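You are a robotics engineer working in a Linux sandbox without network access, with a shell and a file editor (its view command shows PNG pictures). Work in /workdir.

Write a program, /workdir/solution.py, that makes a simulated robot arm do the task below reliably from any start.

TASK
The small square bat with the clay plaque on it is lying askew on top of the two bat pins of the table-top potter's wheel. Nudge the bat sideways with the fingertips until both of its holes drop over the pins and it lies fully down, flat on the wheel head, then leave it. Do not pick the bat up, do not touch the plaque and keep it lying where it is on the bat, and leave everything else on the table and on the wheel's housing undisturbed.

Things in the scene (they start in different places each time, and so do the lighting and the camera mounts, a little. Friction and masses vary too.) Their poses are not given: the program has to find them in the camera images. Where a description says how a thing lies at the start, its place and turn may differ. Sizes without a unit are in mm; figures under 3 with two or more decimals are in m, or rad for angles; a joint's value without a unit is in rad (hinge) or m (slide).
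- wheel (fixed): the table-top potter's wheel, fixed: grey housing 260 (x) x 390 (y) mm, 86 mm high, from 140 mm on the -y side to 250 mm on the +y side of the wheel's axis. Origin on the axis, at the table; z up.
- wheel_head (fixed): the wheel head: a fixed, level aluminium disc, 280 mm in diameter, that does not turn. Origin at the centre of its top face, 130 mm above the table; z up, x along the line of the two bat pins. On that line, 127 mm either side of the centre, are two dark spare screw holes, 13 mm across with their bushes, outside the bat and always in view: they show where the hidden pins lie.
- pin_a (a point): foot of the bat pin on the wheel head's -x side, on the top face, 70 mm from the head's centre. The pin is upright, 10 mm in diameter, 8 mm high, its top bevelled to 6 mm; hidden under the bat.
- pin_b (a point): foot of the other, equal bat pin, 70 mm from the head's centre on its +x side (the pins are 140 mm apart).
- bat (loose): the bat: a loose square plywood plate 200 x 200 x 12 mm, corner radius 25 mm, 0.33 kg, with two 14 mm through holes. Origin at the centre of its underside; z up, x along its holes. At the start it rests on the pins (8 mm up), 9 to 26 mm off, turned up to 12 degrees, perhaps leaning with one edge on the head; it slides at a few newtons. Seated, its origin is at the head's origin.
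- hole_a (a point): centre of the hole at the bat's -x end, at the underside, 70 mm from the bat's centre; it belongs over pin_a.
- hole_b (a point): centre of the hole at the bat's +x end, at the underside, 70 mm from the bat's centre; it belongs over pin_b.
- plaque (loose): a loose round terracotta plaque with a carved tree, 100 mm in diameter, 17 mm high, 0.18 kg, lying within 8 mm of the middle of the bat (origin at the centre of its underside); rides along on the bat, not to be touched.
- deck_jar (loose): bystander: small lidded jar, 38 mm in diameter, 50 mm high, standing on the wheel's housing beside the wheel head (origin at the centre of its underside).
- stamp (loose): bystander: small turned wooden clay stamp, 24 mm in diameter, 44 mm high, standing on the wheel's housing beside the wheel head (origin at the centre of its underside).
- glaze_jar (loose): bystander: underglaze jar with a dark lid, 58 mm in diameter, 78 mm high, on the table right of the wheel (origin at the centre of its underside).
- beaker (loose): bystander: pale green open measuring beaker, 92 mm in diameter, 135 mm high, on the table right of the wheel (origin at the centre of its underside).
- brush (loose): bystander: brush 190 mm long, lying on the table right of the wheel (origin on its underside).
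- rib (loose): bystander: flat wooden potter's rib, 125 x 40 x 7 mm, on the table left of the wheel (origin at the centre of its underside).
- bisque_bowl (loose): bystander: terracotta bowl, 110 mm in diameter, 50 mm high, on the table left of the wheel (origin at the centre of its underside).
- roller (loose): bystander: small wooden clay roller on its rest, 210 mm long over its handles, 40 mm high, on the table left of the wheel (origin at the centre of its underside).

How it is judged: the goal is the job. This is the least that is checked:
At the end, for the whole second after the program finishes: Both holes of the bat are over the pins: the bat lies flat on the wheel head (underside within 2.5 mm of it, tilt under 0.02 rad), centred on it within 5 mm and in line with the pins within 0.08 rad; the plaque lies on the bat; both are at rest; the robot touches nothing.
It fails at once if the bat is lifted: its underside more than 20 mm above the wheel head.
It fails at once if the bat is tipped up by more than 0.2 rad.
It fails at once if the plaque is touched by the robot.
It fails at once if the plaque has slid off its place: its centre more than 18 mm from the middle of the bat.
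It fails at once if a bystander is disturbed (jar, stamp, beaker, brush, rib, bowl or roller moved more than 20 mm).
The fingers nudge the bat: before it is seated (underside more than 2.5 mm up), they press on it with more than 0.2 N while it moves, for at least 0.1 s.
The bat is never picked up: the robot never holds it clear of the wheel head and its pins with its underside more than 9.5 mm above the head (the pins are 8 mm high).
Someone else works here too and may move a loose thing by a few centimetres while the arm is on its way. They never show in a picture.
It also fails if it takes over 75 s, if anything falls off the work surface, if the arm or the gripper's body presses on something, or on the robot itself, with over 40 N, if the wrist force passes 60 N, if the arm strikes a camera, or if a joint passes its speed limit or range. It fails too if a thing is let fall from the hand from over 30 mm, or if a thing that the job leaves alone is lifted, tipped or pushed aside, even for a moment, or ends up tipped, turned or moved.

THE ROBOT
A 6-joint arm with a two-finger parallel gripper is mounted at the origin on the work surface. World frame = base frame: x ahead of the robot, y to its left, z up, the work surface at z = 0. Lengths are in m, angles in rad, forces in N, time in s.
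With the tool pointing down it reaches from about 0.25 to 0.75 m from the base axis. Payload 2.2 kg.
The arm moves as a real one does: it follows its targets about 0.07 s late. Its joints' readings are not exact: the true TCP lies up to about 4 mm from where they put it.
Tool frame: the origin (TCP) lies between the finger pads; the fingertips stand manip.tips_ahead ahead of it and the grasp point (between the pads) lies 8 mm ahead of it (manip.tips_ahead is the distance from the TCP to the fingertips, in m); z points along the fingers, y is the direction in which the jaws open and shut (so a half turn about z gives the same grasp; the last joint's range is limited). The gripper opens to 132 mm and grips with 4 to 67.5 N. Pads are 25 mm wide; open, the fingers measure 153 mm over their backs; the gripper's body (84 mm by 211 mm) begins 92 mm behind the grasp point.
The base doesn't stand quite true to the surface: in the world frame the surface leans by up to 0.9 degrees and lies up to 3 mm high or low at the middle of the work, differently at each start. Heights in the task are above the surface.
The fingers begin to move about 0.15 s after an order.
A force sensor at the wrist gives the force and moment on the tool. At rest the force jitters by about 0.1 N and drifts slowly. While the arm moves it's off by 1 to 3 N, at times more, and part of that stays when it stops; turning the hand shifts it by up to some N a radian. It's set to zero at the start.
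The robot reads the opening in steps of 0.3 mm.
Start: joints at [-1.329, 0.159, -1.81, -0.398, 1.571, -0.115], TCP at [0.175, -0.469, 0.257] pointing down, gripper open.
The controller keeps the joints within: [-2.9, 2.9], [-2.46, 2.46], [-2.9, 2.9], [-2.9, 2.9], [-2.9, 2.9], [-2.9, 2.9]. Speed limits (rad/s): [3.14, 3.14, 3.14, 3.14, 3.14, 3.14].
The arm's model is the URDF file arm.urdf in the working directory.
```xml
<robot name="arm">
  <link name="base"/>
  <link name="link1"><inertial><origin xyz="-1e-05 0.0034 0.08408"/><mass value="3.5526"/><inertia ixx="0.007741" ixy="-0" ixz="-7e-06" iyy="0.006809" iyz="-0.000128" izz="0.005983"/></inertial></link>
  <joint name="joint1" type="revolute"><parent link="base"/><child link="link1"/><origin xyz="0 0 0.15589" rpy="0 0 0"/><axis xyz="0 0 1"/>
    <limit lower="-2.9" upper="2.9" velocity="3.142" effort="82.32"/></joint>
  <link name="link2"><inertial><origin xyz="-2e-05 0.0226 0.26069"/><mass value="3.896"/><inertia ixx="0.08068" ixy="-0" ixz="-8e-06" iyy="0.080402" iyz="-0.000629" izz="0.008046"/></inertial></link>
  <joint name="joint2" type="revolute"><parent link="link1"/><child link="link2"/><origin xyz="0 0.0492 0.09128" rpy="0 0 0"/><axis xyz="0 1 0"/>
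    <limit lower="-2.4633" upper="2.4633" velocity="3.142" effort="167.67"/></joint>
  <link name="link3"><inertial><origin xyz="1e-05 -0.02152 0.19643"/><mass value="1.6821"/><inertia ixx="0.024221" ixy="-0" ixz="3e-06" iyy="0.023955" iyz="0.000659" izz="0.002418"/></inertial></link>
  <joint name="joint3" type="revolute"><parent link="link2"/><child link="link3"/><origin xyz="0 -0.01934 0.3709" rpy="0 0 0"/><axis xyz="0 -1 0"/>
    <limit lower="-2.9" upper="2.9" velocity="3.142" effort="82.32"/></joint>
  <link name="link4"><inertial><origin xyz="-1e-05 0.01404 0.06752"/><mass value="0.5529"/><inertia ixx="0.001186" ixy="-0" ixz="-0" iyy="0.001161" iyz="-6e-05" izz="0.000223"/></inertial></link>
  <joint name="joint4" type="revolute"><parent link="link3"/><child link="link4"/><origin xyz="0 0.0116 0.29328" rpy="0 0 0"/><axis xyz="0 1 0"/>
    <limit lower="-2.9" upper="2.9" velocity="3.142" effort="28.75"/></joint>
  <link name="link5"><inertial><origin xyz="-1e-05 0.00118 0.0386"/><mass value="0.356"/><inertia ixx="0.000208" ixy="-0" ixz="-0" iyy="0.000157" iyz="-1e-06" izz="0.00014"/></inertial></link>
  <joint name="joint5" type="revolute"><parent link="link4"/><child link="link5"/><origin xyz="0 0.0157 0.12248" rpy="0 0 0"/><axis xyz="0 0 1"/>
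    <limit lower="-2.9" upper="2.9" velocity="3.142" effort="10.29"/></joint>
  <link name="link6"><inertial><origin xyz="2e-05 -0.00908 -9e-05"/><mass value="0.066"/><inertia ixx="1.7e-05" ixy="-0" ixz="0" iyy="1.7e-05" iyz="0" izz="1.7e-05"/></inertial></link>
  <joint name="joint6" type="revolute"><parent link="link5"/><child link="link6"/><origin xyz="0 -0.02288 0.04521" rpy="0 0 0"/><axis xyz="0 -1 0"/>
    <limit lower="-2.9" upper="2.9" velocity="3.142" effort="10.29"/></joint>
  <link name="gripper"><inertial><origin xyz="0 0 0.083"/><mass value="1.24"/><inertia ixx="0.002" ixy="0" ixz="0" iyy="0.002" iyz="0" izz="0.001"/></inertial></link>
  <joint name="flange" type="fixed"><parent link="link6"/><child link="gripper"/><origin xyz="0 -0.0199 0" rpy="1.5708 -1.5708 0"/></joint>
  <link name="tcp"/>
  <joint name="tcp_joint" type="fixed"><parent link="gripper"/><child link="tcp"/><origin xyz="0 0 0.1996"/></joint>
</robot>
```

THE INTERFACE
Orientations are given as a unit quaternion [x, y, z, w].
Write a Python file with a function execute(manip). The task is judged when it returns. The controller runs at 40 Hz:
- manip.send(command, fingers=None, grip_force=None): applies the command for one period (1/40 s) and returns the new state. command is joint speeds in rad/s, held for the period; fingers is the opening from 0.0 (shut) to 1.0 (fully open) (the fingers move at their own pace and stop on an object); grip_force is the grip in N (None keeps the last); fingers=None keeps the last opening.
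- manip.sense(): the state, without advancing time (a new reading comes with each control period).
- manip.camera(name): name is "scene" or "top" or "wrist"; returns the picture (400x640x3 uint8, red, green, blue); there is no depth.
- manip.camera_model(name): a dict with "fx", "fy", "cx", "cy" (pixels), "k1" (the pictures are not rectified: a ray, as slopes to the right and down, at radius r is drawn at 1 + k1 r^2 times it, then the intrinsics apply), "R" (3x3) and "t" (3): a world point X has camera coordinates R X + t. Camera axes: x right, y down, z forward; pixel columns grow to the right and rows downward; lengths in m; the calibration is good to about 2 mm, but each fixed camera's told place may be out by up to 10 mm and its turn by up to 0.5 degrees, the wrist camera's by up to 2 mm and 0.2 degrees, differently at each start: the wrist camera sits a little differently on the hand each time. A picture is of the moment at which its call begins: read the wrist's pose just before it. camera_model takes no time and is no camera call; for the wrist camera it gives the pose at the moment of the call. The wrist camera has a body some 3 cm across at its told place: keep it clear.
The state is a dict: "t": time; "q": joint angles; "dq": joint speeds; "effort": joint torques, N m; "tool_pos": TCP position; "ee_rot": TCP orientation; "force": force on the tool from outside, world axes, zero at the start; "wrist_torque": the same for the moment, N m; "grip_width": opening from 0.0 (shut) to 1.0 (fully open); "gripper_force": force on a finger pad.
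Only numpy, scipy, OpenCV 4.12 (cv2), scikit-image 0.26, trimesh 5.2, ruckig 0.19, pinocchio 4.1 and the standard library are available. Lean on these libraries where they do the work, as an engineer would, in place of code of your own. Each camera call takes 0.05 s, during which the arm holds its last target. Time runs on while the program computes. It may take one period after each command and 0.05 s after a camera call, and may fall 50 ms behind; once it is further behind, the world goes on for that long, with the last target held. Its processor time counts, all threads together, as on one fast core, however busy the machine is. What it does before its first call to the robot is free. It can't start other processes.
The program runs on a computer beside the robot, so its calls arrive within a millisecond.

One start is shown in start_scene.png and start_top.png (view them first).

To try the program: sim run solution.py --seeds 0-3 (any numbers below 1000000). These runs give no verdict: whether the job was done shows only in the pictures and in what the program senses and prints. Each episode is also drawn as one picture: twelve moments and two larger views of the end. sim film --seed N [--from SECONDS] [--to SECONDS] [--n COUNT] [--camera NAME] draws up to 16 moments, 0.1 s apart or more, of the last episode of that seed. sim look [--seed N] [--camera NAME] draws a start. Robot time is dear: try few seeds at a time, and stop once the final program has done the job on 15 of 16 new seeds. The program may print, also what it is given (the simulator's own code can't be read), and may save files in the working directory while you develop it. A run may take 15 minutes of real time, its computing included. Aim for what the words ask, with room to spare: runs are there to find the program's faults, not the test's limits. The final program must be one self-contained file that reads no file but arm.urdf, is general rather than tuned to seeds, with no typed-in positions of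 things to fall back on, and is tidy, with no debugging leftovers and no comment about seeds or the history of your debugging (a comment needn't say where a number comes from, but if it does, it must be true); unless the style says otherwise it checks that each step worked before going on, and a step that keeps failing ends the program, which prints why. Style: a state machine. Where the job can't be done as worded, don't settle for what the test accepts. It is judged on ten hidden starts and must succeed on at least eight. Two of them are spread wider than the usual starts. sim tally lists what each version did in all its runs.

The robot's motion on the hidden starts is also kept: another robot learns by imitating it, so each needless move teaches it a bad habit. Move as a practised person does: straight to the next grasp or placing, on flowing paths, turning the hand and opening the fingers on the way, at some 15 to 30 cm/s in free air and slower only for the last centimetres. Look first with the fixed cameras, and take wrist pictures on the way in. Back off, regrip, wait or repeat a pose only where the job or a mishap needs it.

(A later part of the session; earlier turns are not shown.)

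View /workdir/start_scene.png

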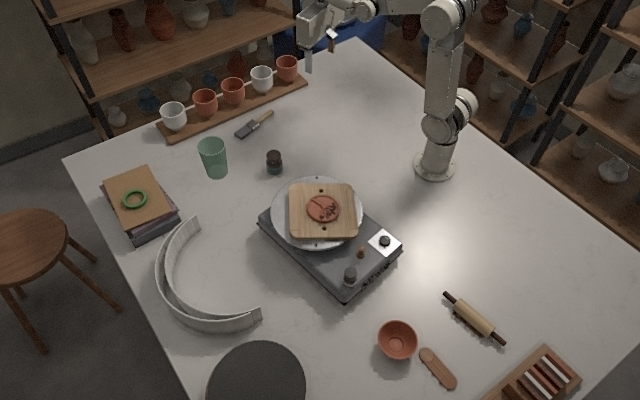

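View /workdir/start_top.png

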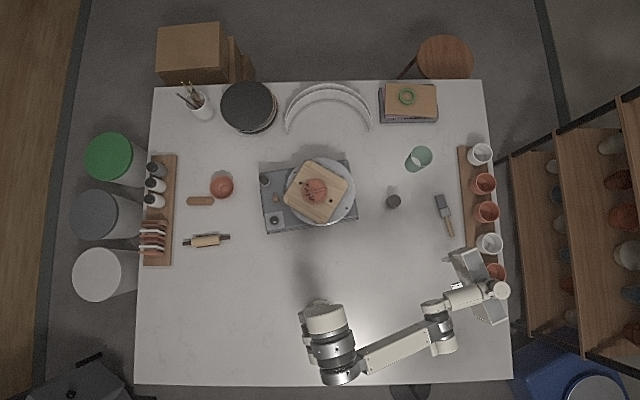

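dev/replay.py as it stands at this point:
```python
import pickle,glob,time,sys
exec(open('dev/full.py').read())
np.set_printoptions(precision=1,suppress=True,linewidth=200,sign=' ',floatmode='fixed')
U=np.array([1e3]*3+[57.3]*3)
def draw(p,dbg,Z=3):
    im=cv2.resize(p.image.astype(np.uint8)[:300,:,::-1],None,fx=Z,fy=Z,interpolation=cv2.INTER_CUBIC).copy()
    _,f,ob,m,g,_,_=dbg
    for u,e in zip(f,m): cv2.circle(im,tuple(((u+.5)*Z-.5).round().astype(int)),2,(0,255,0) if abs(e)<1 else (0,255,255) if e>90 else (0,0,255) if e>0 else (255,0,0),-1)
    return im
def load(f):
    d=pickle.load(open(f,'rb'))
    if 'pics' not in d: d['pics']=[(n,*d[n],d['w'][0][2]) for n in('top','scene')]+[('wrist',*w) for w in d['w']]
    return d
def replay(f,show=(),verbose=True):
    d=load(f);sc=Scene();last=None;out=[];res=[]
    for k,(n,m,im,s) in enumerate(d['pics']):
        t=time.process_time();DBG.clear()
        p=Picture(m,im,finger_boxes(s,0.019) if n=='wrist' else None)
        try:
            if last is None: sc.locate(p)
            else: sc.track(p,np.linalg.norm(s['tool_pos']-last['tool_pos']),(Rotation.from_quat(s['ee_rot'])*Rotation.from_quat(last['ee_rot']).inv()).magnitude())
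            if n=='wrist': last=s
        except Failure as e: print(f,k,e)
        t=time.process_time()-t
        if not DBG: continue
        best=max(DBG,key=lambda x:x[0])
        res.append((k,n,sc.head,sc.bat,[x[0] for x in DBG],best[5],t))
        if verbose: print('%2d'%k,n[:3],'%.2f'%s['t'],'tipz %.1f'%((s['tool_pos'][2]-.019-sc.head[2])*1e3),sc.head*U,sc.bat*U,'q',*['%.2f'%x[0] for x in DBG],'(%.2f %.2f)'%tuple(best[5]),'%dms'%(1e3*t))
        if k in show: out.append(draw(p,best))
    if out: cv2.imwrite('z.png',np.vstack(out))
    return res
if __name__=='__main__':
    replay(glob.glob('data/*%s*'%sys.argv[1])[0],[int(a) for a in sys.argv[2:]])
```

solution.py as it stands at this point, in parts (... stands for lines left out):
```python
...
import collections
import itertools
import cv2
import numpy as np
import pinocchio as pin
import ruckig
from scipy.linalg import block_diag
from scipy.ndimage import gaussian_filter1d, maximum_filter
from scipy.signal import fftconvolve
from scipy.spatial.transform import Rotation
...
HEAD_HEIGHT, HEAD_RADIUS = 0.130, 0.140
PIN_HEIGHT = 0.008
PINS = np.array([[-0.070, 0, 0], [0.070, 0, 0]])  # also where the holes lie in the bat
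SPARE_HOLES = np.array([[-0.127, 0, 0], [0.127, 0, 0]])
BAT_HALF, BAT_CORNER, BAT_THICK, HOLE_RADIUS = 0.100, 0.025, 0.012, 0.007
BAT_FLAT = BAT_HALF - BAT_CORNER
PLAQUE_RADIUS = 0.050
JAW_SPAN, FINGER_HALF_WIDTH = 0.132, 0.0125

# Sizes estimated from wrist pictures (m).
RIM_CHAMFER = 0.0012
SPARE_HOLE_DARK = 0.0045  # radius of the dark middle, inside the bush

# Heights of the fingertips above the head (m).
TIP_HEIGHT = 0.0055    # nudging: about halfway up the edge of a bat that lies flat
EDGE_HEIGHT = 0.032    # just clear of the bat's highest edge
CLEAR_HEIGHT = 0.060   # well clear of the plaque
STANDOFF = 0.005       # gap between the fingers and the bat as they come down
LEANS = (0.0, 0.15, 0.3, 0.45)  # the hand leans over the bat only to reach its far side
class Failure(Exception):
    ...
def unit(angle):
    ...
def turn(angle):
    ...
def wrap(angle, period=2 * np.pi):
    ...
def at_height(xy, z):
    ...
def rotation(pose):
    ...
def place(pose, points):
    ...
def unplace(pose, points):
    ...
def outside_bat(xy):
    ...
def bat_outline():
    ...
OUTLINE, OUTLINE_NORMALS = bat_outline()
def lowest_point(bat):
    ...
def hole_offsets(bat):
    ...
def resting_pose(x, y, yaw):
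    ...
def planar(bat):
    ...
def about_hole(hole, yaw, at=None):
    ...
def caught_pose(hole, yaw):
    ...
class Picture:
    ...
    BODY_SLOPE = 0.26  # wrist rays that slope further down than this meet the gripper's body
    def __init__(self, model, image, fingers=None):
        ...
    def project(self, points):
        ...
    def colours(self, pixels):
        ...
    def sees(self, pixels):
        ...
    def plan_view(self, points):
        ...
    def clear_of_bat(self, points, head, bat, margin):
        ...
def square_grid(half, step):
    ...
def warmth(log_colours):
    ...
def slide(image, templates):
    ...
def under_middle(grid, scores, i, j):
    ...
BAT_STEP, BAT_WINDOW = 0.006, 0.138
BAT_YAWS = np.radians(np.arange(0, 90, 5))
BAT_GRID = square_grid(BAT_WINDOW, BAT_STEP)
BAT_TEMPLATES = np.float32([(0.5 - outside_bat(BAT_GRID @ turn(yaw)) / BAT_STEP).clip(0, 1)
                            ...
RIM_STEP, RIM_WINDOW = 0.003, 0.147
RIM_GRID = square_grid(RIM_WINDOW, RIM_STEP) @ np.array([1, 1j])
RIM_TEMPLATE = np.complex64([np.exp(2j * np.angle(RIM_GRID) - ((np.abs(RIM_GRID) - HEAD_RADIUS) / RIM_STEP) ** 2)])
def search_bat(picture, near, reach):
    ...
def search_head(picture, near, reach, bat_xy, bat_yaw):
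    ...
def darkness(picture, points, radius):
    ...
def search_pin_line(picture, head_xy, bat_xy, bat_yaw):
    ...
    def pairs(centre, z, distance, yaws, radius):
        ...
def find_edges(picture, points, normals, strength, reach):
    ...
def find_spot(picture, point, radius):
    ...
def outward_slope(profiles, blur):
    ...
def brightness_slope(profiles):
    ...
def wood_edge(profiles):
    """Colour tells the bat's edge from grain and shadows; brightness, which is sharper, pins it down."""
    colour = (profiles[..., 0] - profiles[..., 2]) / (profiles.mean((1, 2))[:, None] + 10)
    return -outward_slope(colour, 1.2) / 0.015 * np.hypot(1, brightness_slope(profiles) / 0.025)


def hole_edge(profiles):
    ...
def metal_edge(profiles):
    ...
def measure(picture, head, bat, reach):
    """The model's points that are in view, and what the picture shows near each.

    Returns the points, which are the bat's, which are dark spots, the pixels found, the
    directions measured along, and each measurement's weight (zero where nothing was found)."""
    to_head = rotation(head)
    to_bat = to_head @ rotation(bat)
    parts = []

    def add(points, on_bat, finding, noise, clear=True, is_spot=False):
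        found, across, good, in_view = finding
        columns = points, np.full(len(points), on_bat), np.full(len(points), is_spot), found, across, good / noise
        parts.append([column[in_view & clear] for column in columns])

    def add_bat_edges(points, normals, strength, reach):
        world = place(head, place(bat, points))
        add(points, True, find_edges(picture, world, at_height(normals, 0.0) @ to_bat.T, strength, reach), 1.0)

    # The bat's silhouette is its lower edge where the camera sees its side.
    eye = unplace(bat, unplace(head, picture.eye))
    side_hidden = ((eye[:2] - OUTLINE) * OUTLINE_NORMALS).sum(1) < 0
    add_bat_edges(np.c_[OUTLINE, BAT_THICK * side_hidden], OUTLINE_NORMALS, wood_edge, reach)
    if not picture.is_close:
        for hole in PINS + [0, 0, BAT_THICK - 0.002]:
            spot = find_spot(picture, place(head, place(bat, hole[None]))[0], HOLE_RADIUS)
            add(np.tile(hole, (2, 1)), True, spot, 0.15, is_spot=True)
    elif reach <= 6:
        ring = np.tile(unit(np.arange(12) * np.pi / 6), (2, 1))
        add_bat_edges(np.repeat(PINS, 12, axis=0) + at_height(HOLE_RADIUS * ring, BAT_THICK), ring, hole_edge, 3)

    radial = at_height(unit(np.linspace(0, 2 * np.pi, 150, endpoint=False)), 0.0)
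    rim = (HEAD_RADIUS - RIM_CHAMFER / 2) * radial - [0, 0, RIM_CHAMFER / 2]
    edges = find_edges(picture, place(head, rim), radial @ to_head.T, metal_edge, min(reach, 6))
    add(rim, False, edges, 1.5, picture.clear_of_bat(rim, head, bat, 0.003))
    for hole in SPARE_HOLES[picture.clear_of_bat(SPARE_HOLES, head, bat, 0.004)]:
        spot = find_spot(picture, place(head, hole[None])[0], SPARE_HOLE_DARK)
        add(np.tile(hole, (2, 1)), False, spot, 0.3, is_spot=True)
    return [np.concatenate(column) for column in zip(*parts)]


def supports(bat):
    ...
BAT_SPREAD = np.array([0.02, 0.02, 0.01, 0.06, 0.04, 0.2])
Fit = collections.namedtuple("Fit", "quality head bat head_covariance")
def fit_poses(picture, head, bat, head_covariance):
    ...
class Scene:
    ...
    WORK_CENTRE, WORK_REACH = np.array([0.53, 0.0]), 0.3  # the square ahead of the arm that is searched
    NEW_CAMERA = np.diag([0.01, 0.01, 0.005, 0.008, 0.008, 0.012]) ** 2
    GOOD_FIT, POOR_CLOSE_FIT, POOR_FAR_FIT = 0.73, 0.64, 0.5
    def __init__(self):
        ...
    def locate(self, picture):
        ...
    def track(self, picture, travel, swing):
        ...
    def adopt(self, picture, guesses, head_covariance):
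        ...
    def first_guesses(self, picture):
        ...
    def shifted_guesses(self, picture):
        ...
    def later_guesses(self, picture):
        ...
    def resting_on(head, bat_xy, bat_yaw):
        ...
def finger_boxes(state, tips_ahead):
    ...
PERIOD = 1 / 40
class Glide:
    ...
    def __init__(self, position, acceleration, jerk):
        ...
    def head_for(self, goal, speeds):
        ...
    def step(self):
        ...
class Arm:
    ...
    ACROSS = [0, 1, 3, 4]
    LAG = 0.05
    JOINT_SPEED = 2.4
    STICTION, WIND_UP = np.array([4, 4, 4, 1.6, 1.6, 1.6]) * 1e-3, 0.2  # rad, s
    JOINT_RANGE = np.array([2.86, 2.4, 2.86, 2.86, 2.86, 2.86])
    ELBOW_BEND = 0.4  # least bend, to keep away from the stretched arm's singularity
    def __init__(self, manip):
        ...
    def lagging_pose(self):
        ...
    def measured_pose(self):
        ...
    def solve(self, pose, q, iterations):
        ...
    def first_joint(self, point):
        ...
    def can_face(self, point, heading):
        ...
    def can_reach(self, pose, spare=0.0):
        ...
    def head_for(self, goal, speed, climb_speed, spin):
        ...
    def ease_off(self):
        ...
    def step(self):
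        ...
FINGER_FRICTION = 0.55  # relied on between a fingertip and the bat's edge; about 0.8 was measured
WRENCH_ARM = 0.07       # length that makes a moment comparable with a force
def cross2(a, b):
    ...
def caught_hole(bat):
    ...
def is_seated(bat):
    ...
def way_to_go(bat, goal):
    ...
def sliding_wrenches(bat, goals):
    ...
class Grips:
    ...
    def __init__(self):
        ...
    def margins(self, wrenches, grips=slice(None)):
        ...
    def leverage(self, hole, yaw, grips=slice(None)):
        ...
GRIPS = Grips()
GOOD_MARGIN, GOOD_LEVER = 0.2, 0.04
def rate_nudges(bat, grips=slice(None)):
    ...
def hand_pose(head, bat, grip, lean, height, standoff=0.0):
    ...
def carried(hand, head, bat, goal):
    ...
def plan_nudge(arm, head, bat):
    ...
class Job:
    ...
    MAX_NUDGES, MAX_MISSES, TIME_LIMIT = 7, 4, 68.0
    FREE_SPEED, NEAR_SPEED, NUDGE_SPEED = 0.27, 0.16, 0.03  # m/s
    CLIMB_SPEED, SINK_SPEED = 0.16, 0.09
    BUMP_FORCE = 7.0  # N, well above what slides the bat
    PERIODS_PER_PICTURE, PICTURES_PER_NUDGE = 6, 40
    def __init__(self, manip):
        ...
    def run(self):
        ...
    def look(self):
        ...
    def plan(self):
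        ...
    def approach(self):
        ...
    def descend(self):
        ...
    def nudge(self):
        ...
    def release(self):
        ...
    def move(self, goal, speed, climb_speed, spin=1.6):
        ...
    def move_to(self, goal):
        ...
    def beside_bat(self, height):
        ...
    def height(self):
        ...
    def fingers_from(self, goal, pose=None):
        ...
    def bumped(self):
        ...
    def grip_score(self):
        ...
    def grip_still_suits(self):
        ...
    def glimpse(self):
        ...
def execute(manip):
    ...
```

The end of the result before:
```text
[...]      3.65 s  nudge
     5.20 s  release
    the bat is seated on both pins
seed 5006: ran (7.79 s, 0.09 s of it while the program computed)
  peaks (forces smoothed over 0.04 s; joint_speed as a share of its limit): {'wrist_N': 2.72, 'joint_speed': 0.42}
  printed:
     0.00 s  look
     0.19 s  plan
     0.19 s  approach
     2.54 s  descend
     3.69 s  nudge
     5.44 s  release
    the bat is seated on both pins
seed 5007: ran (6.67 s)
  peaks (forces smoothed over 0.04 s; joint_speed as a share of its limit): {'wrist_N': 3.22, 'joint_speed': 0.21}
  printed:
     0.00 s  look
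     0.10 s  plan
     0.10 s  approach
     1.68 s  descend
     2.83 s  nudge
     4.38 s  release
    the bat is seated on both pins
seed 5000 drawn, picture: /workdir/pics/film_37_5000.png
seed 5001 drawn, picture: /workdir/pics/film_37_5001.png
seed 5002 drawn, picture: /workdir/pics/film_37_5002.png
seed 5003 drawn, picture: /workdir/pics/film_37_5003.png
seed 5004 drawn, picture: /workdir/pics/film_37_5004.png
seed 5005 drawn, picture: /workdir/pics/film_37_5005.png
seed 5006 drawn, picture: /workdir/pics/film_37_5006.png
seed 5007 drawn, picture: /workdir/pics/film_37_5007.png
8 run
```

```bash
cd /workdir; sim run dev/run.py --seeds 5000,5001,5004 | cut -c1-140
```

```text
seed 5000: ran (20.97 s)
  peaks (forces smoothed over 0.04 s; joint_speed as a share of its limit): {'wrist_N': 2.98, 'joint_speed': 0.23}
  printed:
     0.00 s  look
     0.10 s  plan
     0.10 s  approach
     2.27 s  descend
     3.50 s  nudge
        [-12.2  -7.    7.8   3.5   0.1 -11.3] None [-0.4 -0.2 -0.6] 0 0.19 left 24.8 slip 1.2 dz 0.9
        [-12.1  -7.    7.7   3.5   0.  -11.2] None [-0.9  0.2 -0.8] 0 0.19 left 24.6 slip 1.8 dz 1.2
        [-10.8  -6.6   7.8   3.5   0.   -9.8] None [-1.8  0.  -0. ] 0 0.2 left 22.0 slip 2.1 dz 1.2
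        [-8.4 -5.8  7.7  3.6 -0.  -8.1] None [-1.4 -0.8  0.2] 0 0.19 left 18.1 slip 2.3 dz 1.0
          pic 8 quality 0.68 0.68 0.69
        [-5.7 -4.2  7.8  3.7  0.1 -6.3] None [-0.4 -0.8  0. ] 2 0.16 left 8.2 slip 2.2 dz 0.8
          pic 9 quality 0.66 0.66 0.65
        [-3.6 -2.8  7.8  3.9  0.1 -4.6] None [-0.9 -0.6 -0.5] 2 0.15 left 5.4 slip 2.6 dz 0.7
          pic 10 quality 0.57 0.57 0.57 0.57 0.57
    wrist camera: the bat and the head do not fit the picture
     5.05 s  release
        [-3.6 -2.8  7.8  3.9  0.1 -4.6]
        [-0.5 -2.9  5.  -0.3 -2.5 -3. ]
     6.08 s  plan
     6.08 s  approach
     6.12 s  descend
     7.20 s  nudge
          pic 14 quality 0.58 0.58 0.58 0.6 0.58
    wrist camera: the bat and the head do not fit the picture
     7.55 s  release
        [-0.6 -2.9  4.8 -0.5 -2.7 -3. ]
        [-0.6 -2.9  4.8 -0.5 -2.6 -3. ]
     8.55 s  plan
     8.55 s  approach
     8.60 s  descend
     9.43 s  nudge
          pic 18 quality 0.58 0.58 0.58 0.58 0.58
    wrist camera: the bat and the head do not fit the picture
     9.78 s  release
        [-0.6 -2.9  4.8 -0.5 -2.7 -2.9]
        [-0.5 -2.9  4.8 -0.5 -2.6 -3. ]
    10.78 s  plan
    10.78 s  approach
    10.82 s  descend
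    11.65 s  nudge
          pic 22 quality 0.58 0.58 0.58 0.58 0.58
    wrist camera: the bat and the head do not fit the picture
    12.00 s  release
        [-0.4 -2.9  4.9 -0.5 -2.5 -2.9]
        [-0.4 -2.9  4.9 -0.5 -2.4 -2.9]
    13.00 s  plan
    13.00 s  approach
    13.05 s  descend
    13.88 s  nudge
          pic 26 quality 0.6 0.6 0.58 0.62 0.6
    wrist camera: the bat and the head do not fit the picture
    14.22 s  release
        [-0.4 -2.8  4.9 -0.5 -2.5 -2.9]
        [-0.3 -2.8  4.9 -0.5 -2.4 -2.9]
    15.22 s  plan
    15.22 s  approach
    15.28 s  descend
    16.10 s  nudge
          pic 30 quality 0.62 0.62 0.62 0.64 0.62
    wrist camera: the bat and the head do not fit the picture
    16.45 s  release
        [-0.3 -2.8  5.  -0.5 -2.4 -2.9]
        [-0.2 -2.8  5.  -0.5 -2.3 -2.9]
    17.45 s  plan
    17.45 s  approach
    17.50 s  descend
    18.32 s  nudge
          pic 34 quality 0.62 0.62 0.62 0.67 0.62
    wrist camera: the bat and the head do not fit the picture
    18.68 s  release
        [-0.3 -2.8  5.  -0.5 -2.4 -2.9]
        [-0.2 -2.8  5.  -0.5 -2.3 -2.9]
    19.68 s  plan
    stopped: the bat is still not seated after 7 tries
    data/r_1799219734_464.pkl
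seed 5001: ran (24.27 s)
  peaks (forces smoothed over 0.04 s; joint_speed as a share of its limit): {'wrist_N': 3.11, 'joint_speed': 0.4}
  printed:
     0.00 s  look
     0.10 s  plan
     0.10 s  approach
     2.70 s  descend
     3.92 s  nudge
        [-10.9 -12.3   7.1   4.   -0.   -1.1] None [-0.1 -0.   0. ] 0 0.2 left 17.5 slip 2.9 dz -1.0
        [-10.8 -12.2   7.1   4.   -0.   -1.2] None [ 0.7 -1.7 -0.5] 0 0.2 left 17.4 slip 0.5 dz 1.0
        [ -8.6 -11.4   7.1   4.   -0.   -2.1] None [ 1.  -1.4 -0.4] 2 0.17 left 14.7 slip 2.9 dz 1.2
        [-5.3 -8.6  7.3  4.1  0.  -2. ] None [ 1.8 -0.9 -0.8] 2 0.13 left 10.5 slip 3.4 dz 1.3
        [-2.2 -4.3  6.4  2.9 -1.  -1.8] None [ 0.6 -0.5 -0.2] 2 0.14 left 5.2 slip 3.6 dz 1.3
        [-0.6 -2.7  4.9  0.2 -3.  -3.3] 0 [ 0.9 -0.8 -0.3] 0 -0.03 left 6.8 slip 8.5 dz 1.4
        [-0.2 -2.1  4.9  0.1 -3.  -3.1] 0 [ 0.4 -0.8  0.1] 0 -0.03 left 5.9 slip 8.6 dz 1.5
        [-0.2 -2.   4.9  0.1 -2.9 -3.1] 0 [ 0.3 -0.9  0.7] 0 -0.03 left 5.8 slip 6.5 dz 2.0
        [-0.  -1.7  4.8 -0.2 -2.7 -2.9] 0 [ 0.1 -0.3  0.5] 0 -0.03 left 5.2 slip 4.1 dz 2.0
        [-0.  -1.7  4.8 -0.2 -2.7 -2.9] 0 [ 0.2 -0.5 -0.1] 0 -0.03 left 5.3 slip 3.5 dz 1.3
        [-0.  -1.8  4.7 -0.1 -2.7 -2.9] 0 [ 0.1 -0.9  0.4] 0 -0.03 left 5.3 slip 3.7 dz 1.1
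        [ 0.  -1.6  4.7 -0.2 -2.7 -2.9] 0 [ 0.2 -0.7  0.5] 0 -0.03 left 5.1 slip 3.6 dz 1.1
        [ 0.1 -1.7  4.8 -0.1 -2.7 -2.9] 0 [ 0.4 -0.5  0.4] 0 -0.03 left 5.2 slip 3.6 dz 1.1
        [ 0.  -1.6  4.7 -0.2 -2.7 -2.9] 0 [ 0.4 -0.5  0.4] 0 -0.03 left 5.1 slip 3.6 dz 1.1
        [ 0.  -1.6  4.7 -0.1 -2.7 -2.9] 0 [ 0.3 -0.8  0.3] 0 -0.03 left 5.2 slip 3.6 dz 1.1
        [ 0.1 -1.6  4.8 -0.1 -2.7 -2.9] 0 [ 0.4 -0.5  0.2] 0 -0.03 left 5.2 slip 3.6 dz 1.2
    this grip takes the bat no further
     7.28 s  release
        [ 0.1 -1.6  4.8 -0.1 -2.7 -2.9]
        [ 0.1 -1.9  5.1  0.1 -3.  -2.9]
     8.28 s  plan
     8.28 s  approach
     8.70 s  descend
     9.72 s  nudge
        [ 0.2 -1.5  4.5 -0.4 -2.9 -2.6] 0 [-0.6 -0.5 -1. ] 0 0.2 left 4.7 slip 3.3 dz 0.2
        [ 0.2 -1.6  4.5 -0.3 -2.9 -2.6] 0 [-0.3 -0.5 -1.2] 0 0.2 left 4.8 slip 1.2 dz 0.2
        [ 0.5 -1.6  4.4 -0.3 -2.8 -2.5] 0 [ 0.  -1.7 -2.4] 0 0.2 left 4.7 slip 3.2 dz 1.6
        [ 1.1 -1.6  4.3 -0.4 -2.7 -2. ] 0 [-0.1 -2.1 -1.3] 0 0.2 left 4.1 slip 4.2 dz 2.5
    10.80 s  release
        [ 0.2  0.9  0.6  0.  -1.1 -0.4]
        [ 0.3  0.7  1.5  0.2 -1.9 -0.4]
    11.85 s  plan
    11.85 s  approach
    11.90 s  descend
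    12.97 s  nudge
    13.25 s  release
        [ 0.3  1.1  0.3 -0.  -0.9 -0.3]
        [ 0.4  0.8  1.5  0.3 -2.  -0.4]
    14.28 s  plan
    14.28 s  approach
    14.32 s  descend
    15.15 s  nudge
    15.43 s  release
        [ 0.5  1.1  0.4 -0.  -0.7 -0.3]
        [ 0.5  0.9  1.4  0.2 -1.8 -0.4]
    16.45 s  plan
    16.45 s  approach
    16.50 s  descend
    17.32 s  nudge
    17.60 s  release
        [ 0.6  1.1  0.4 -0.  -0.7 -0.3]
        [ 0.5  0.9  1.4  0.2 -1.9 -0.4]
    18.62 s  plan
    18.62 s  approach
    18.68 s  descend
    19.50 s  nudge
    19.77 s  release
        [ 0.6  1.1  0.4 -0.1 -0.8 -0.4]
        [ 0.6  0.9  1.4  0.1 -1.9 -0.4]
    20.80 s  plan
    20.80 s  approach
    20.85 s  descend
    21.68 s  nudge
    21.95 s  release
        [ 0.6  1.1  0.4 -0.1 -0.8 -0.4]
        [ 0.6  0.9  1.4  0.  -1.8 -0.4]
    22.98 s  plan
    stopped: the bat is still not seated after 7 tries
    data/r_1799219743_1108.pkl
seed 5004: ran (13.07 s)
  peaks (forces smoothed over 0.04 s; joint_speed as a share of its limit): {'wrist_N': 6.93, 'joint_speed': 0.34}
  printed:
     0.00 s  look
          pic 1 quality 0.71 0.7 0.17 0.23
     0.10 s  plan
     0.10 s  approach
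     2.52 s  descend
     3.73 s  nudge
        [-9.   2.3  8.  -4.5  0.  -9.5] None [-1.1  0.2 -0.3] 6 0.17 left 13.7 slip 3.5 dz -0.3
        [-9.2  2.3  8.  -4.5 -0.  -9.6] None [-1.6  0.3 -0.3] 6 0.17 left 13.8 slip 1.2 dz 1.0
          pic 6 quality 0.65 0.65
        [-7.   2.7  7.8 -4.5  0.  -8.6] None [-0.5  0.4 -0. ] 7 0.16 left 11.0 slip 1.3 dz 1.0
          pic 7 quality 0.66 0.66 0.66
        [-4.9  3.5  7.8 -4.6 -0.  -7. ] None [ 0.1  0.1 -1. ] 8 0.15 left 7.3 slip 1.4 dz 1.1
          pic 8 quality 0.68 0.68 0.68
        [-3.   3.6  7.7 -4.6  0.  -5.4] None [-0.1 -0.4 -0.6] 9 0.15 left 4.5 slip 1.4 dz 1.3
        [-0.7  5.6  4.7 -0.3  2.7 -3.8] 1 [-1.7  0.4  0.1] 0 0.05 left 10.2 slip 1.1 dz 0.9
        [-0.7  5.6  4.7 -0.2  2.8 -3.8] 1 [-1.5 -0.1 -0.4] 0 0.05 left 10.3 slip 1.3 dz 1.0
          pic 11 quality 0.71 0.71 0.7 0.71 0.71
        [-0.4  5.3  4.7 -0.3  2.8 -3.6] 1 [-1.1 -0.7 -0.2] 0 0.05 left 9.7 slip 4.4 dz 1.0
          pic 12 quality 0.73 0.73 0.72 0.73 0.73
        [ 0.4  4.3  4.6 -0.3  2.8 -2.8] 1 [-1.2 -0.5 -0.6] 0 0.05 left 7.7 slip 7.4 dz 1.0
        [ 1.4  3.3  4.5 -0.4  2.7 -1.9] 1 [-0.6 -0.3 -0.4] 0 0.05 left 5.6 slip 7.4 dz 1.0
        [ 1.9  3.4  4.5 -0.3  2.7 -1.8] 1 [-0.4 -0.2 -0.6] 0 0.05 left 5.6 slip 7.4 dz 1.0
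          pic 15 quality 0.73 0.73 0.73 0.73 0.73
        [ 2.4  3.4  4.6 -0.3  2.7 -1.8] 1 [ 3.1 -0.2 -2.5] 0 0.05 left 5.5 slip 7.3 dz 1.2
        [ 2.5  3.4  4.8 -0.3  2.9 -1.8] 1 [ 4.4 -0.  -2.7] 0 0.05 left 5.5 slip 7.4 dz 1.5
        [ 2.6  3.4  5.  -0.3  3.  -1.8] 1 [ 5.   0.1 -2.4] 0 0.05 left 5.5 slip 7.4 dz 1.7
        [ 2.6  3.4  5.1 -0.3  3.1 -1.8] 1 [ 4.7 -0.2 -2.5] 0 0.05 left 5.6 slip 7.4 dz 1.8
        [ 2.7  3.4  5.1 -0.3  3.1 -1.8] 1 [ 4.7  0.  -2.7] 0 0.05 left 5.6 slip 7.4 dz 1.9
        [ 2.7  3.4  5.1 -0.3  3.1 -1.8] 1 [ 4.8  0.1 -2.7] 0 0.05 left 5.6 slip 7.4 dz 1.9
        [ 2.7  3.4  5.1 -0.3  3.1 -1.8] 1 [ 4.8  0.  -2.6] 0 0.05 left 5.6 slip 7.4 dz 1.9
        [ 2.8  3.4  5.1 -0.3  3.2 -1.8] 1 [ 4.8  0.1 -2.6] 0 0.05 left 5.6 slip 7.4 dz 1.9
    this grip takes the bat no further
     7.67 s  release
        [ 2.8  3.4  5.1 -0.3  3.2 -1.8]
        [ 2.7  2.8  5.  -0.3  2.9 -1.5]
     8.68 s  plan
     8.68 s  approach
     8.72 s  descend
     9.80 s  nudge
          pic 26 quality 0.72 0.72 0.72 0.72 0.72
        [ 2.7  2.8  4.8 -0.2  2.9 -1.5] 1 [ 1.3 -0.2 -0.2] 0 0.2 left 4.6 slip 4.1 dz -0.9
          pic 27 quality 0.74
        [ 2.8  3.3  4.8 -0.2  3.  -1.8] 1 [1.9 0.4 0.4] 0 0.2 left 5.5 slip 2.8 dz 0.4
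          pic 28 quality 0.74
        [ 2.9  3.2  4.8 -0.2  3.  -1.8] 1 [1.2 0.4 0.1] 0 0.2 left 5.4 slip 3.9 dz 1.4
        [ 2.9  2.8  4.7 -0.2  3.  -1.5] 1 [ 3.6 -0.8  1.3] 0 0.2 left 4.7 slip 4.6 dz 1.6
    the bat resists
    10.80 s  release
        [ 2.9  2.8  4.7 -0.2  3.  -1.5]
        [ 2.   0.   0.9 -0.4  0.6  0.3]
    the bat is seated on both pins
    data/r_1799219727_2087.pkl
seed 5000 drawn, picture: /workdir/pics/film_40_5000.png
seed 5001 drawn, picture: /workdir/pics/film_40_5001.png
seed 5004 drawn, picture: /workdir/pics/film_40_5004.png
3 run
```

```bash
cd /workdir; export OMP_NUM_THREADS=1; python3 dev/replay.py 9734_464 10 | head -16 | cut -c1-170; cp z.png /tmp/a.png; python3 dev/replay.py 9743_1108 29 | sed -n '3,8p;26,34p' | cut -c1-170; cp z.png /tmp/b.png; python3 dev/replay.py 9727_2087 19 >/dev/null; python3 -c "
import cv2,numpy as np
cv2.imwrite('z.png',np.vstack([cv2.imread(f) for f in ('/tmp/a.png','/tmp/b.png','z.png')]))"
```

View /workdir/z.png

```text
 0 top 0.00 tipz 105.8 [509.1  90.2 131.8  -0.0   0.0  16.1] [-11.6  -6.9   7.4   4.9   0.0 -11.2] q 0.93 (0.98 0.93) 95ms
 1 sce 0.05 tipz 114.8 [498.3  81.3 122.8   0.2  -0.1  16.1] [-14.5  -8.7   7.5   3.9  -0.1 -11.7] q 0.88 (0.88 0.91) 29ms
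 2 wri 2.23 tipz 111.5 [497.8  89.6 125.0  -0.1  -0.2  15.9] [-12.2  -7.6   7.5   3.9  -0.0 -11.6] q 0.96 (0.96 0.97) 32ms
 3 wri 2.88 tipz 64.4 [497.7  88.9 125.3  -0.0  -0.1  15.8] [-12.1  -7.3   7.6   3.6  -0.0 -11.4] q 0.94 (0.94 1.00) 22ms
 4 wri 3.80 tipz 6.3 [ 498.0   88.7  125.5    0.1    0.1   15.8] [-12.2  -7.0   7.8   3.5   0.1 -11.3] q 0.99 (0.99 1.00) 22ms
 5 wri 4.00 tipz 6.6 [ 498.0   88.7  125.7    0.2    0.1   15.8] [-12.1  -7.0   7.7   3.5   0.0 -11.3] q 0.98 (0.99 0.98) 22ms
 6 wri 4.20 tipz 6.5 [ 498.1   88.7  125.7    0.2    0.2   15.7] [-10.8  -6.6   7.8   3.5   0.0  -9.8] q 0.96 (0.96 0.98) 22ms
 7 wri 4.40 tipz 6.3 [ 497.8   88.5  125.7    0.2    0.2   15.7] [-8.4 -5.8  7.7  3.6 -0.0 -8.1] q 0.82 (0.95 0.82) 24ms
 8 wri 4.60 tipz 6.1 [ 497.5   88.4  125.9    0.2    0.1   15.7] [-5.7 -4.2  7.8  3.8  0.1 -6.3] q 0.68 0.68 0.70 (0.94 0.70) 79ms
 9 wri 4.80 tipz 5.9 [ 497.3   88.3  125.9    0.2    0.1   15.7] [-3.6 -2.8  7.8  3.9  0.1 -4.6] q 0.66 0.66 0.65 (0.95 0.66) 76ms
data/r_1799219734_464.pkl 10 the bat and the head do not fit the picture
10 wri 5.00 tipz 6.1 [ 497.3   88.3  125.9    0.2    0.1   15.7] [-3.6 -2.8  7.8  3.9  0.1 -4.6] q 0.57 0.57 0.57 0.57 0.57 (0.99 0.57) 124ms
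11 wri 6.03 tipz 60.2 [ 497.3   88.4  125.5    0.2    0.1   15.7] [-0.5 -2.9  5.0 -0.3 -2.5 -3.0] q 0.94 (0.97 0.94) 24ms
12 wri 6.08 tipz 60.3 [ 497.3   88.4  125.5    0.2    0.1   15.7] [-0.6 -2.9  4.8 -0.4 -2.8 -3.0] q 0.93 (0.97 0.93) 24ms
13 wri 6.33 tipz 58.7 [ 497.3   88.3  125.5    0.2    0.0   15.7] [-0.6 -2.9  4.8 -0.5 -2.7 -3.0] q 0.96 (0.96 0.96) 23ms
data/r_1799219734_464.pkl 14 the bat and the head do not fit the picture
 2 wri 2.65 tipz 115.9 [622.0 -37.8 125.3   0.1   0.1 113.0] [-10.6 -12.1   7.1   4.1  -0.0  -0.9] q 0.89 (0.89 0.97) 35ms
 3 wri 3.27 tipz 65.2 [621.5 -37.5 125.1   0.3   0.1 113.1] [-10.8 -12.3   7.1   4.0  -0.0  -1.1] q 0.93 (0.93 1.00) 23ms
 4 wri 4.22 tipz 4.1 [621.4 -37.3 125.4   0.4   0.1 113.1] [-10.9 -12.3   7.1   4.0  -0.0  -1.1] q 0.91 (0.91 0.95) 23ms
 5 wri 4.42 tipz 6.1 [621.5 -37.3 125.4   0.4   0.0 113.1] [-10.8 -12.2   7.1   4.0  -0.0  -1.2] q 0.93 (0.93 1.00) 23ms
 6 wri 4.62 tipz 6.2 [621.6 -37.3 125.4   0.4   0.0 113.1] [ -8.6 -11.4   7.1   4.0  -0.0  -2.1] q 0.92 (0.92 0.95) 24ms
 7 wri 4.83 tipz 6.5 [621.6 -37.3 125.4   0.4   0.0 113.1] [-5.3 -8.6  7.3  4.1  0.0 -2.0] q 0.84 (0.84 0.95) 24ms
25 wri 10.35 tipz 6.2 [622.5 -37.9 125.6   0.5   0.1 113.0] [ 0.5 -1.6  4.4 -0.3 -2.8 -2.5] q 0.96 (0.96 0.99) 25ms
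26 wri 10.55 tipz 7.0 [622.5 -37.9 125.6   0.5   0.2 113.0] [ 1.1 -1.7  4.3 -0.4 -2.7 -2.0] q 0.93 (0.93 0.99) 37ms
27 wri 10.75 tipz 6.2 [622.5 -38.0 125.6   0.5   0.2 113.0] [ 0.2  0.9  0.6  0.1 -1.1 -0.4] q 0.92 (0.92 0.98) 23ms
28 wri 11.80 tipz 59.2 [622.4 -37.9 125.7   0.6   0.2 113.0] [ 0.3  0.7  1.5  0.2 -1.9 -0.4] q 0.92 (0.92 1.00) 22ms
29 wri 11.85 tipz 59.3 [622.5 -38.0 125.6   0.6   0.2 113.0] [ 0.4  0.7  1.7  0.1 -2.1 -0.4] q 0.94 (0.94 0.99) 24ms
30 wri 12.07 tipz 58.4 [622.5 -38.0 125.6   0.6   0.2 113.0] [ 0.3  0.7  1.5  0.2 -1.9 -0.4] q 0.90 (0.90 0.99) 24ms
31 wri 13.20 tipz 4.8 [622.6 -38.0 125.6   0.6   0.3 113.0] [ 0.3  1.1  0.3 -0.0 -0.9 -0.3] q 0.93 (0.93 1.00) 22ms
32 wri 14.22 tipz 59.2 [622.5 -37.9 125.7   0.6   0.3 113.0] [ 0.4  0.8  1.5  0.3 -2.0 -0.4] q 0.93 (0.93 0.99) 23ms
33 wri 14.28 tipz 59.2 [622.5 -37.9 125.7   0.6   0.3 112.9] [ 0.4  0.7  1.7  0.4 -2.2 -0.4] q 0.89 (0.89 0.99) 22ms
```

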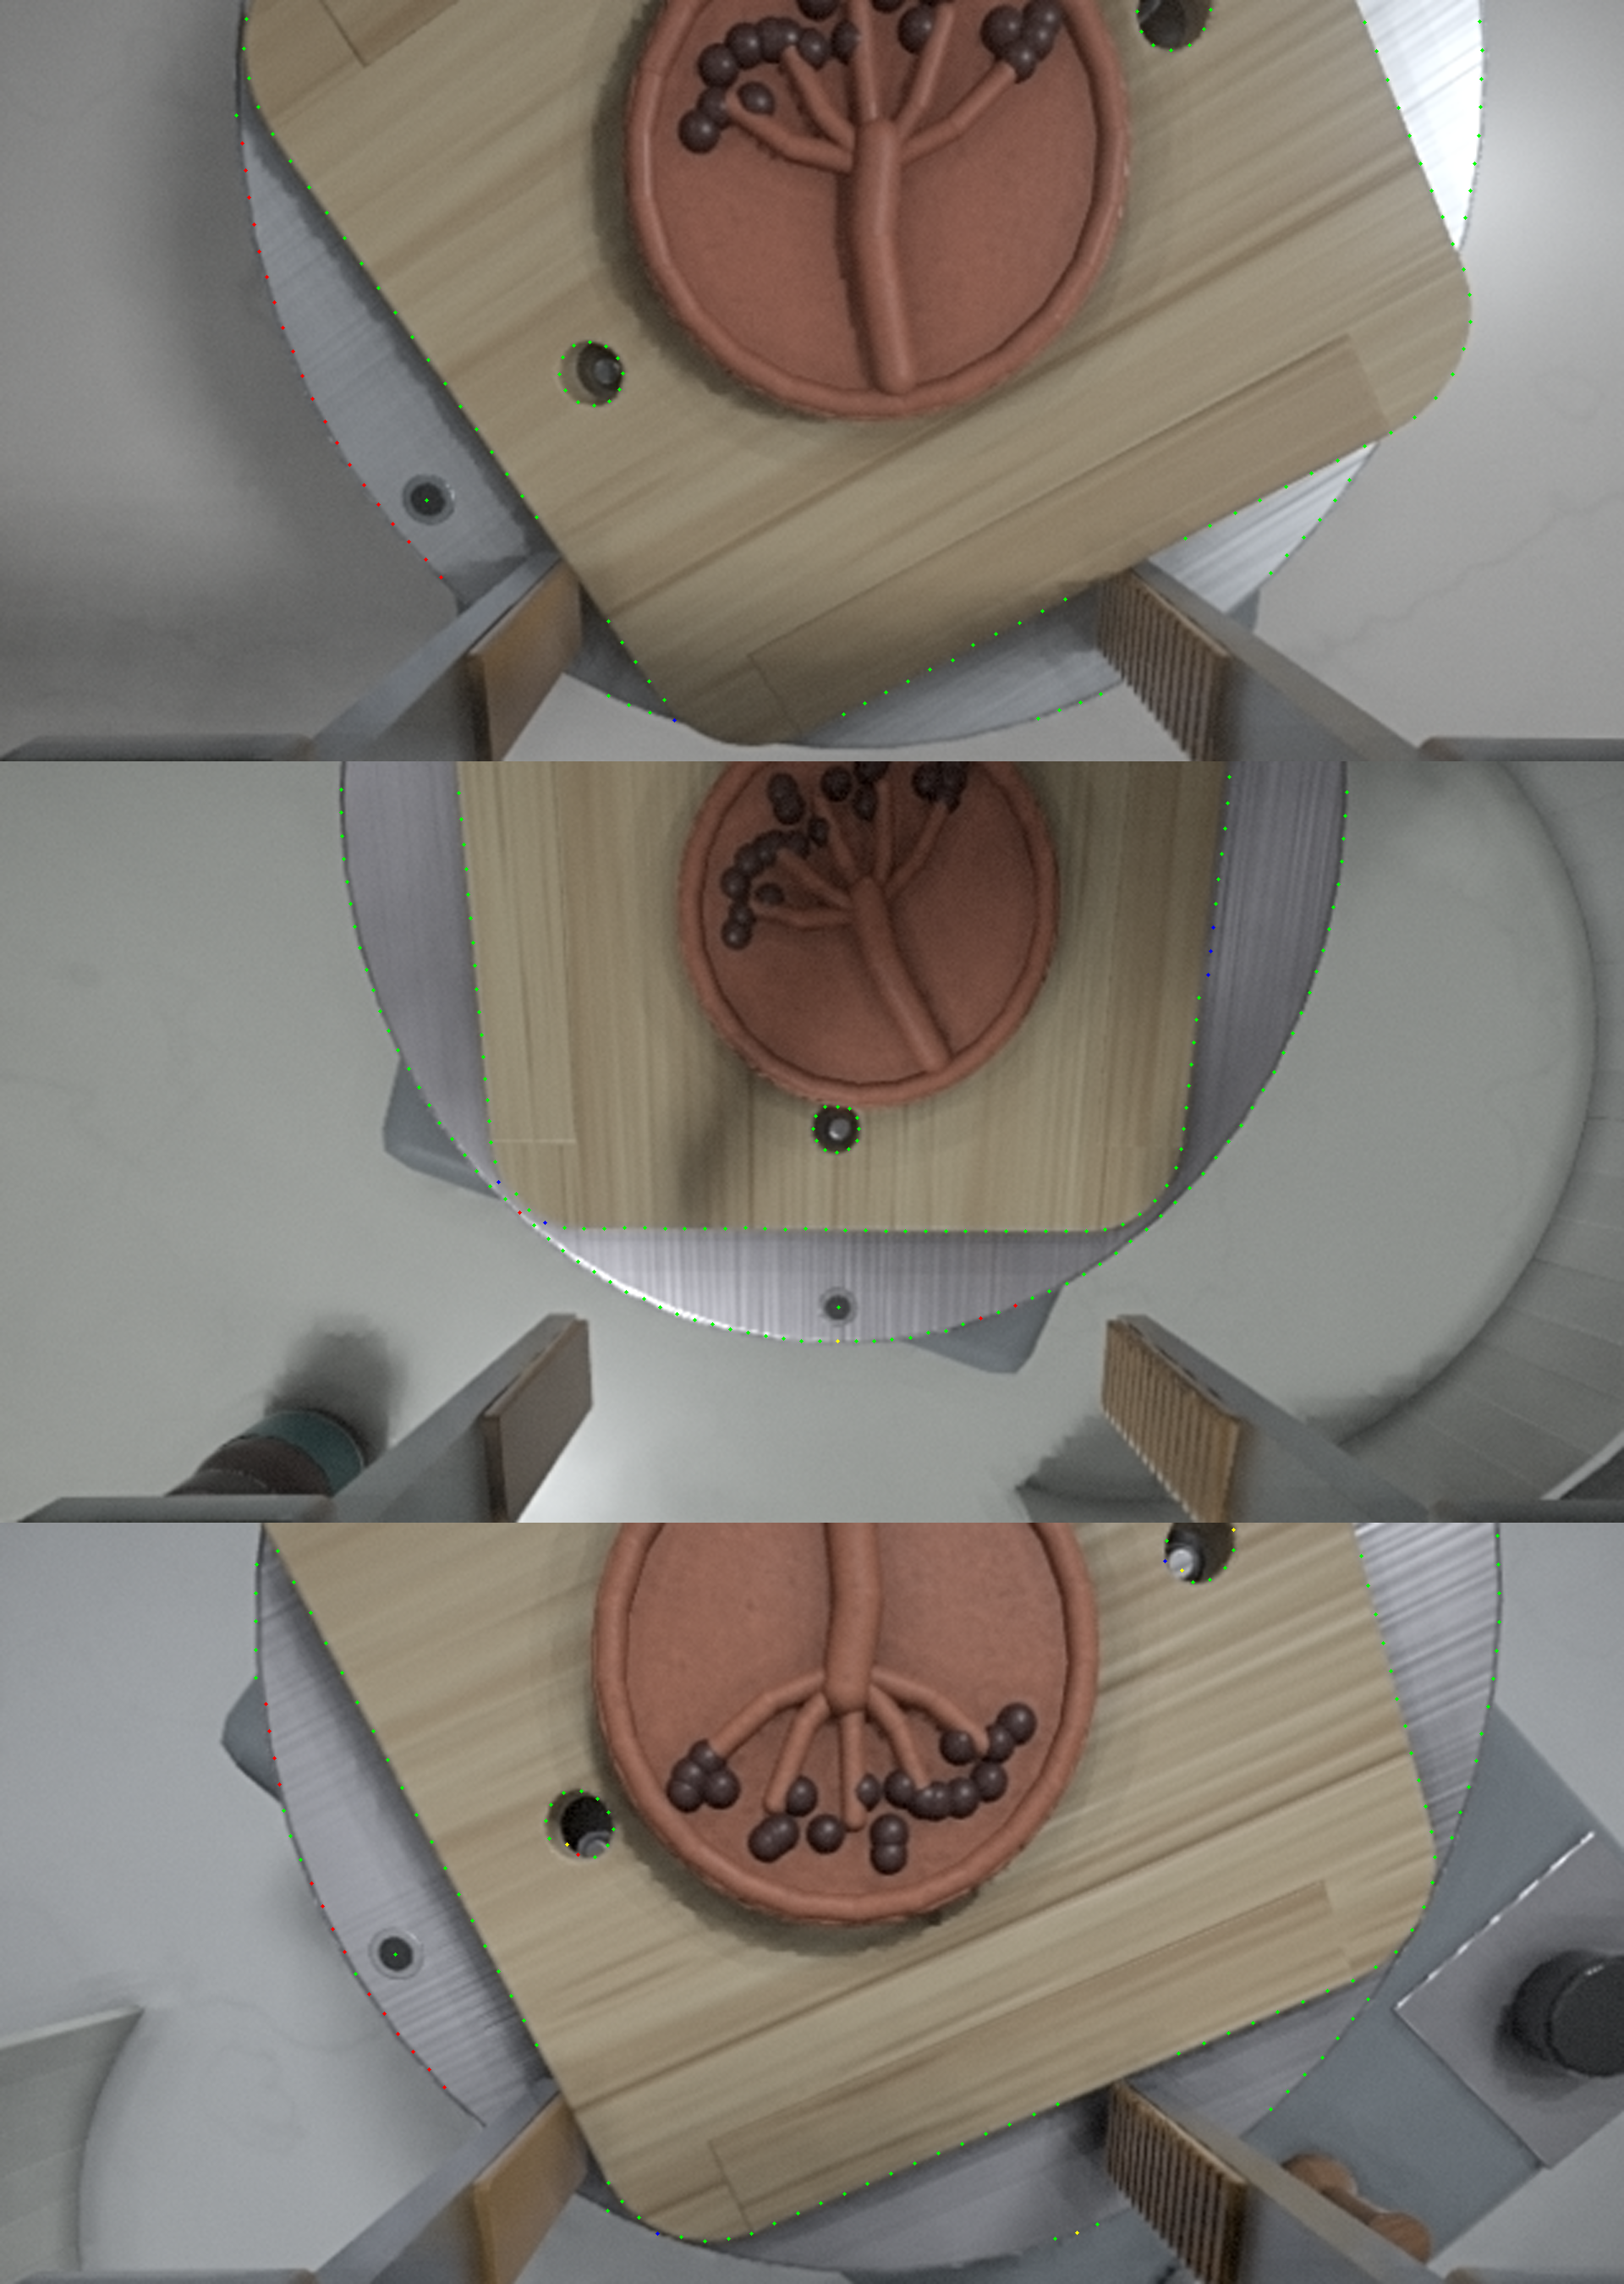

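```bash
cd /workdir; cat > dev/cal.py <<'E'
import sys;sys.path.insert(0,'dev')
import replay as R
from replay import *
from multiprocessing import Pool
src=open('dev/full.py').read()
def run(P):
    ch,sz,noise,lum=P
    s=src.replace("RIM_CHAMFER = 0.0012","RIM_CHAMFER = %g"%ch).replace("place(head, hole[None])[0], SPARE_HOLE_DARK)\n        add(np.tile(hole, (2, 1)), False, spot, 0.3","place(head, hole[None])[0], SPARE_HOLE_DARK)\n        add(np.tile(hole+[0,0,%g], (2, 1)), False, spot, %g"%(sz,noise)).replace("brightness_slope(profiles) / 0.025","brightness_slope(profiles) / %g"%lum)
    exec(s,R.__dict__);Z=[];Q=[];C=[];Dv=[]
    for f in sorted(glob.glob('data/r_*'))[3:]:
        r=[x for x in replay(f,verbose=False) if x[1]=='wrist'];Q+=[x[5] for x in r]
        z=[x[3]*U for x in r if x[3][2]<.0028 and np.abs(x[3][:2]).max()<.004]
        if z: Z+=z[-2:];Dv.append(z[-1]-z[-2] if len(z)>1 else np.zeros(6))
        C.append((r[0][3]-r[2][3])*U)
    Z=np.array(Z);Q=np.array(Q);np.set_printoptions(precision=2)
    return '%s rimq %s batq %s | z mean %.2f sd %.2f max %.2f tilt rms %.2f max %.2f xy max %.2f| hi-lo rms %s'%(P,np.percentile(Q[:,1],[0,2,10]),np.percentile(Q[:,0],[0,10]),Z[:,2].mean(),Z[:,2].std(),Z[:,2].max(),np.sqrt((Z[:,3:5]**2).mean()),np.abs(Z[:,3:5]).max(),np.hypot(Z[:,0],Z[:,1]).max(),np.sqrt((np.array(C+Dv)**2).mean(0))[[0,1,2,5]])
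if __name__=='__main__':
    for o in Pool(4).map(run,eval(sys.argv[1]),1): print(o)
E
OMP_NUM_THREADS=1 python3 dev/cal.py "[(c,z,.3,.025) for c in (.0012,.002,.0028) for z in (0,.0008,.0016)]+[(.002,0,.3,.06),(.002,0,.3,.12),(.002,0,.6,.025)]" | grep rimq
```

```text
(0.0012, 0, 0.3, 0.025) rimq [ 0.57  0.66  0.80] batq [ 0.76  0.92] | z mean 0.42 sd 0.61 max 1.75 tilt rms 0.41 max 1.79 xy max 2.59| hi-lo rms [ 0.39  0.52  0.34  0.20]
(0.0012, 0.0008, 0.3, 0.025) rimq [ 0.62  0.83  0.91] batq [ 0.74  0.92] | z mean 0.45 sd 0.56 max 1.64 tilt rms 0.41 max 1.99 xy max 2.45| hi-lo rms [ 0.35  0.50  0.31  0.20]
(0.0012, 0.0016, 0.3, 0.025) rimq [ 0.79  0.86  0.93] batq [ 0.80  0.92] | z mean 0.46 sd 0.53 max 1.59 tilt rms 0.43 max 2.20 xy max 2.30| hi-lo rms [ 0.39  0.50  0.29  0.21]
(0.002, 0, 0.3, 0.025) rimq [ 0.83  0.86  0.93] batq [ 0.79  0.92] | z mean -0.42 sd 0.53 max 0.59 tilt rms 0.45 max 2.18 xy max 2.57| hi-lo rms [ 0.50  0.44  0.26  0.18]
(0.002, 0.0008, 0.3, 0.025) rimq [ 0.84  0.88  0.93] batq [ 0.80  0.92] | z mean -0.43 sd 0.50 max 0.35 tilt rms 0.44 max 2.18 xy max 2.29| hi-lo rms [ 0.48  0.43  0.25  0.18]
(0.002, 0.0016, 0.3, 0.025) rimq [ 0.75  0.84  0.92] batq [ 0.80  0.92] | z mean -0.43 sd 0.49 max 0.36 tilt rms 0.40 max 1.42 xy max 2.09| hi-lo rms [ 0.52  0.43  0.22  0.18]
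(0.0028, 0, 0.3, 0.025) rimq [ 0.67  0.74  0.83] batq [ 0.77  0.91] | z mean -1.30 sd 0.50 max -0.38 tilt rms 0.40 max 1.18 xy max 2.98| hi-lo rms [ 0.73  0.47  0.26  0.16]
(0.0028, 0.0008, 0.3, 0.025) rimq [ 0.57  0.68  0.81] batq [ 0.77  0.92] | z mean -1.28 sd 0.53 max -0.14 tilt rms 0.39 max 1.08 xy max 2.72| hi-lo rms [ 0.73  0.46  0.31  0.17]
(0.0028, 0.0016, 0.3, 0.025) rimq [ 0.50  0.60  0.79] batq [ 0.77  0.92] | z mean -1.01 sd 0.90 max 2.00 tilt rms 0.62 max 3.16 xy max 2.64| hi-lo rms [ 0.76  0.48  0.30  0.16]
(0.002, 0, 0.3, 0.06) rimq [ 0.84  0.87  0.93] batq [ 0.80  0.94] | z mean -0.39 sd 0.53 max 0.60 tilt rms 0.44 max 2.09 xy max 2.52| hi-lo rms [ 0.50  0.44  0.26  0.17]
(0.002, 0, 0.3, 0.12) rimq [ 0.84  0.87  0.93] batq [ 0.81  0.96] | z mean -0.37 sd 0.51 max 0.61 tilt rms 0.39 max 1.76 xy max 2.52| hi-lo rms [ 0.48  0.43  0.24  0.16]
(0.002, 0, 0.6, 0.025) rimq [ 0.84  0.88  0.93] batq [ 0.79  0.91] | z mean -0.41 sd 0.54 max 0.71 tilt rms 0.47 max 2.23 xy max 2.34| hi-lo rms [ 0.49  0.46  0.25  0.18]
```

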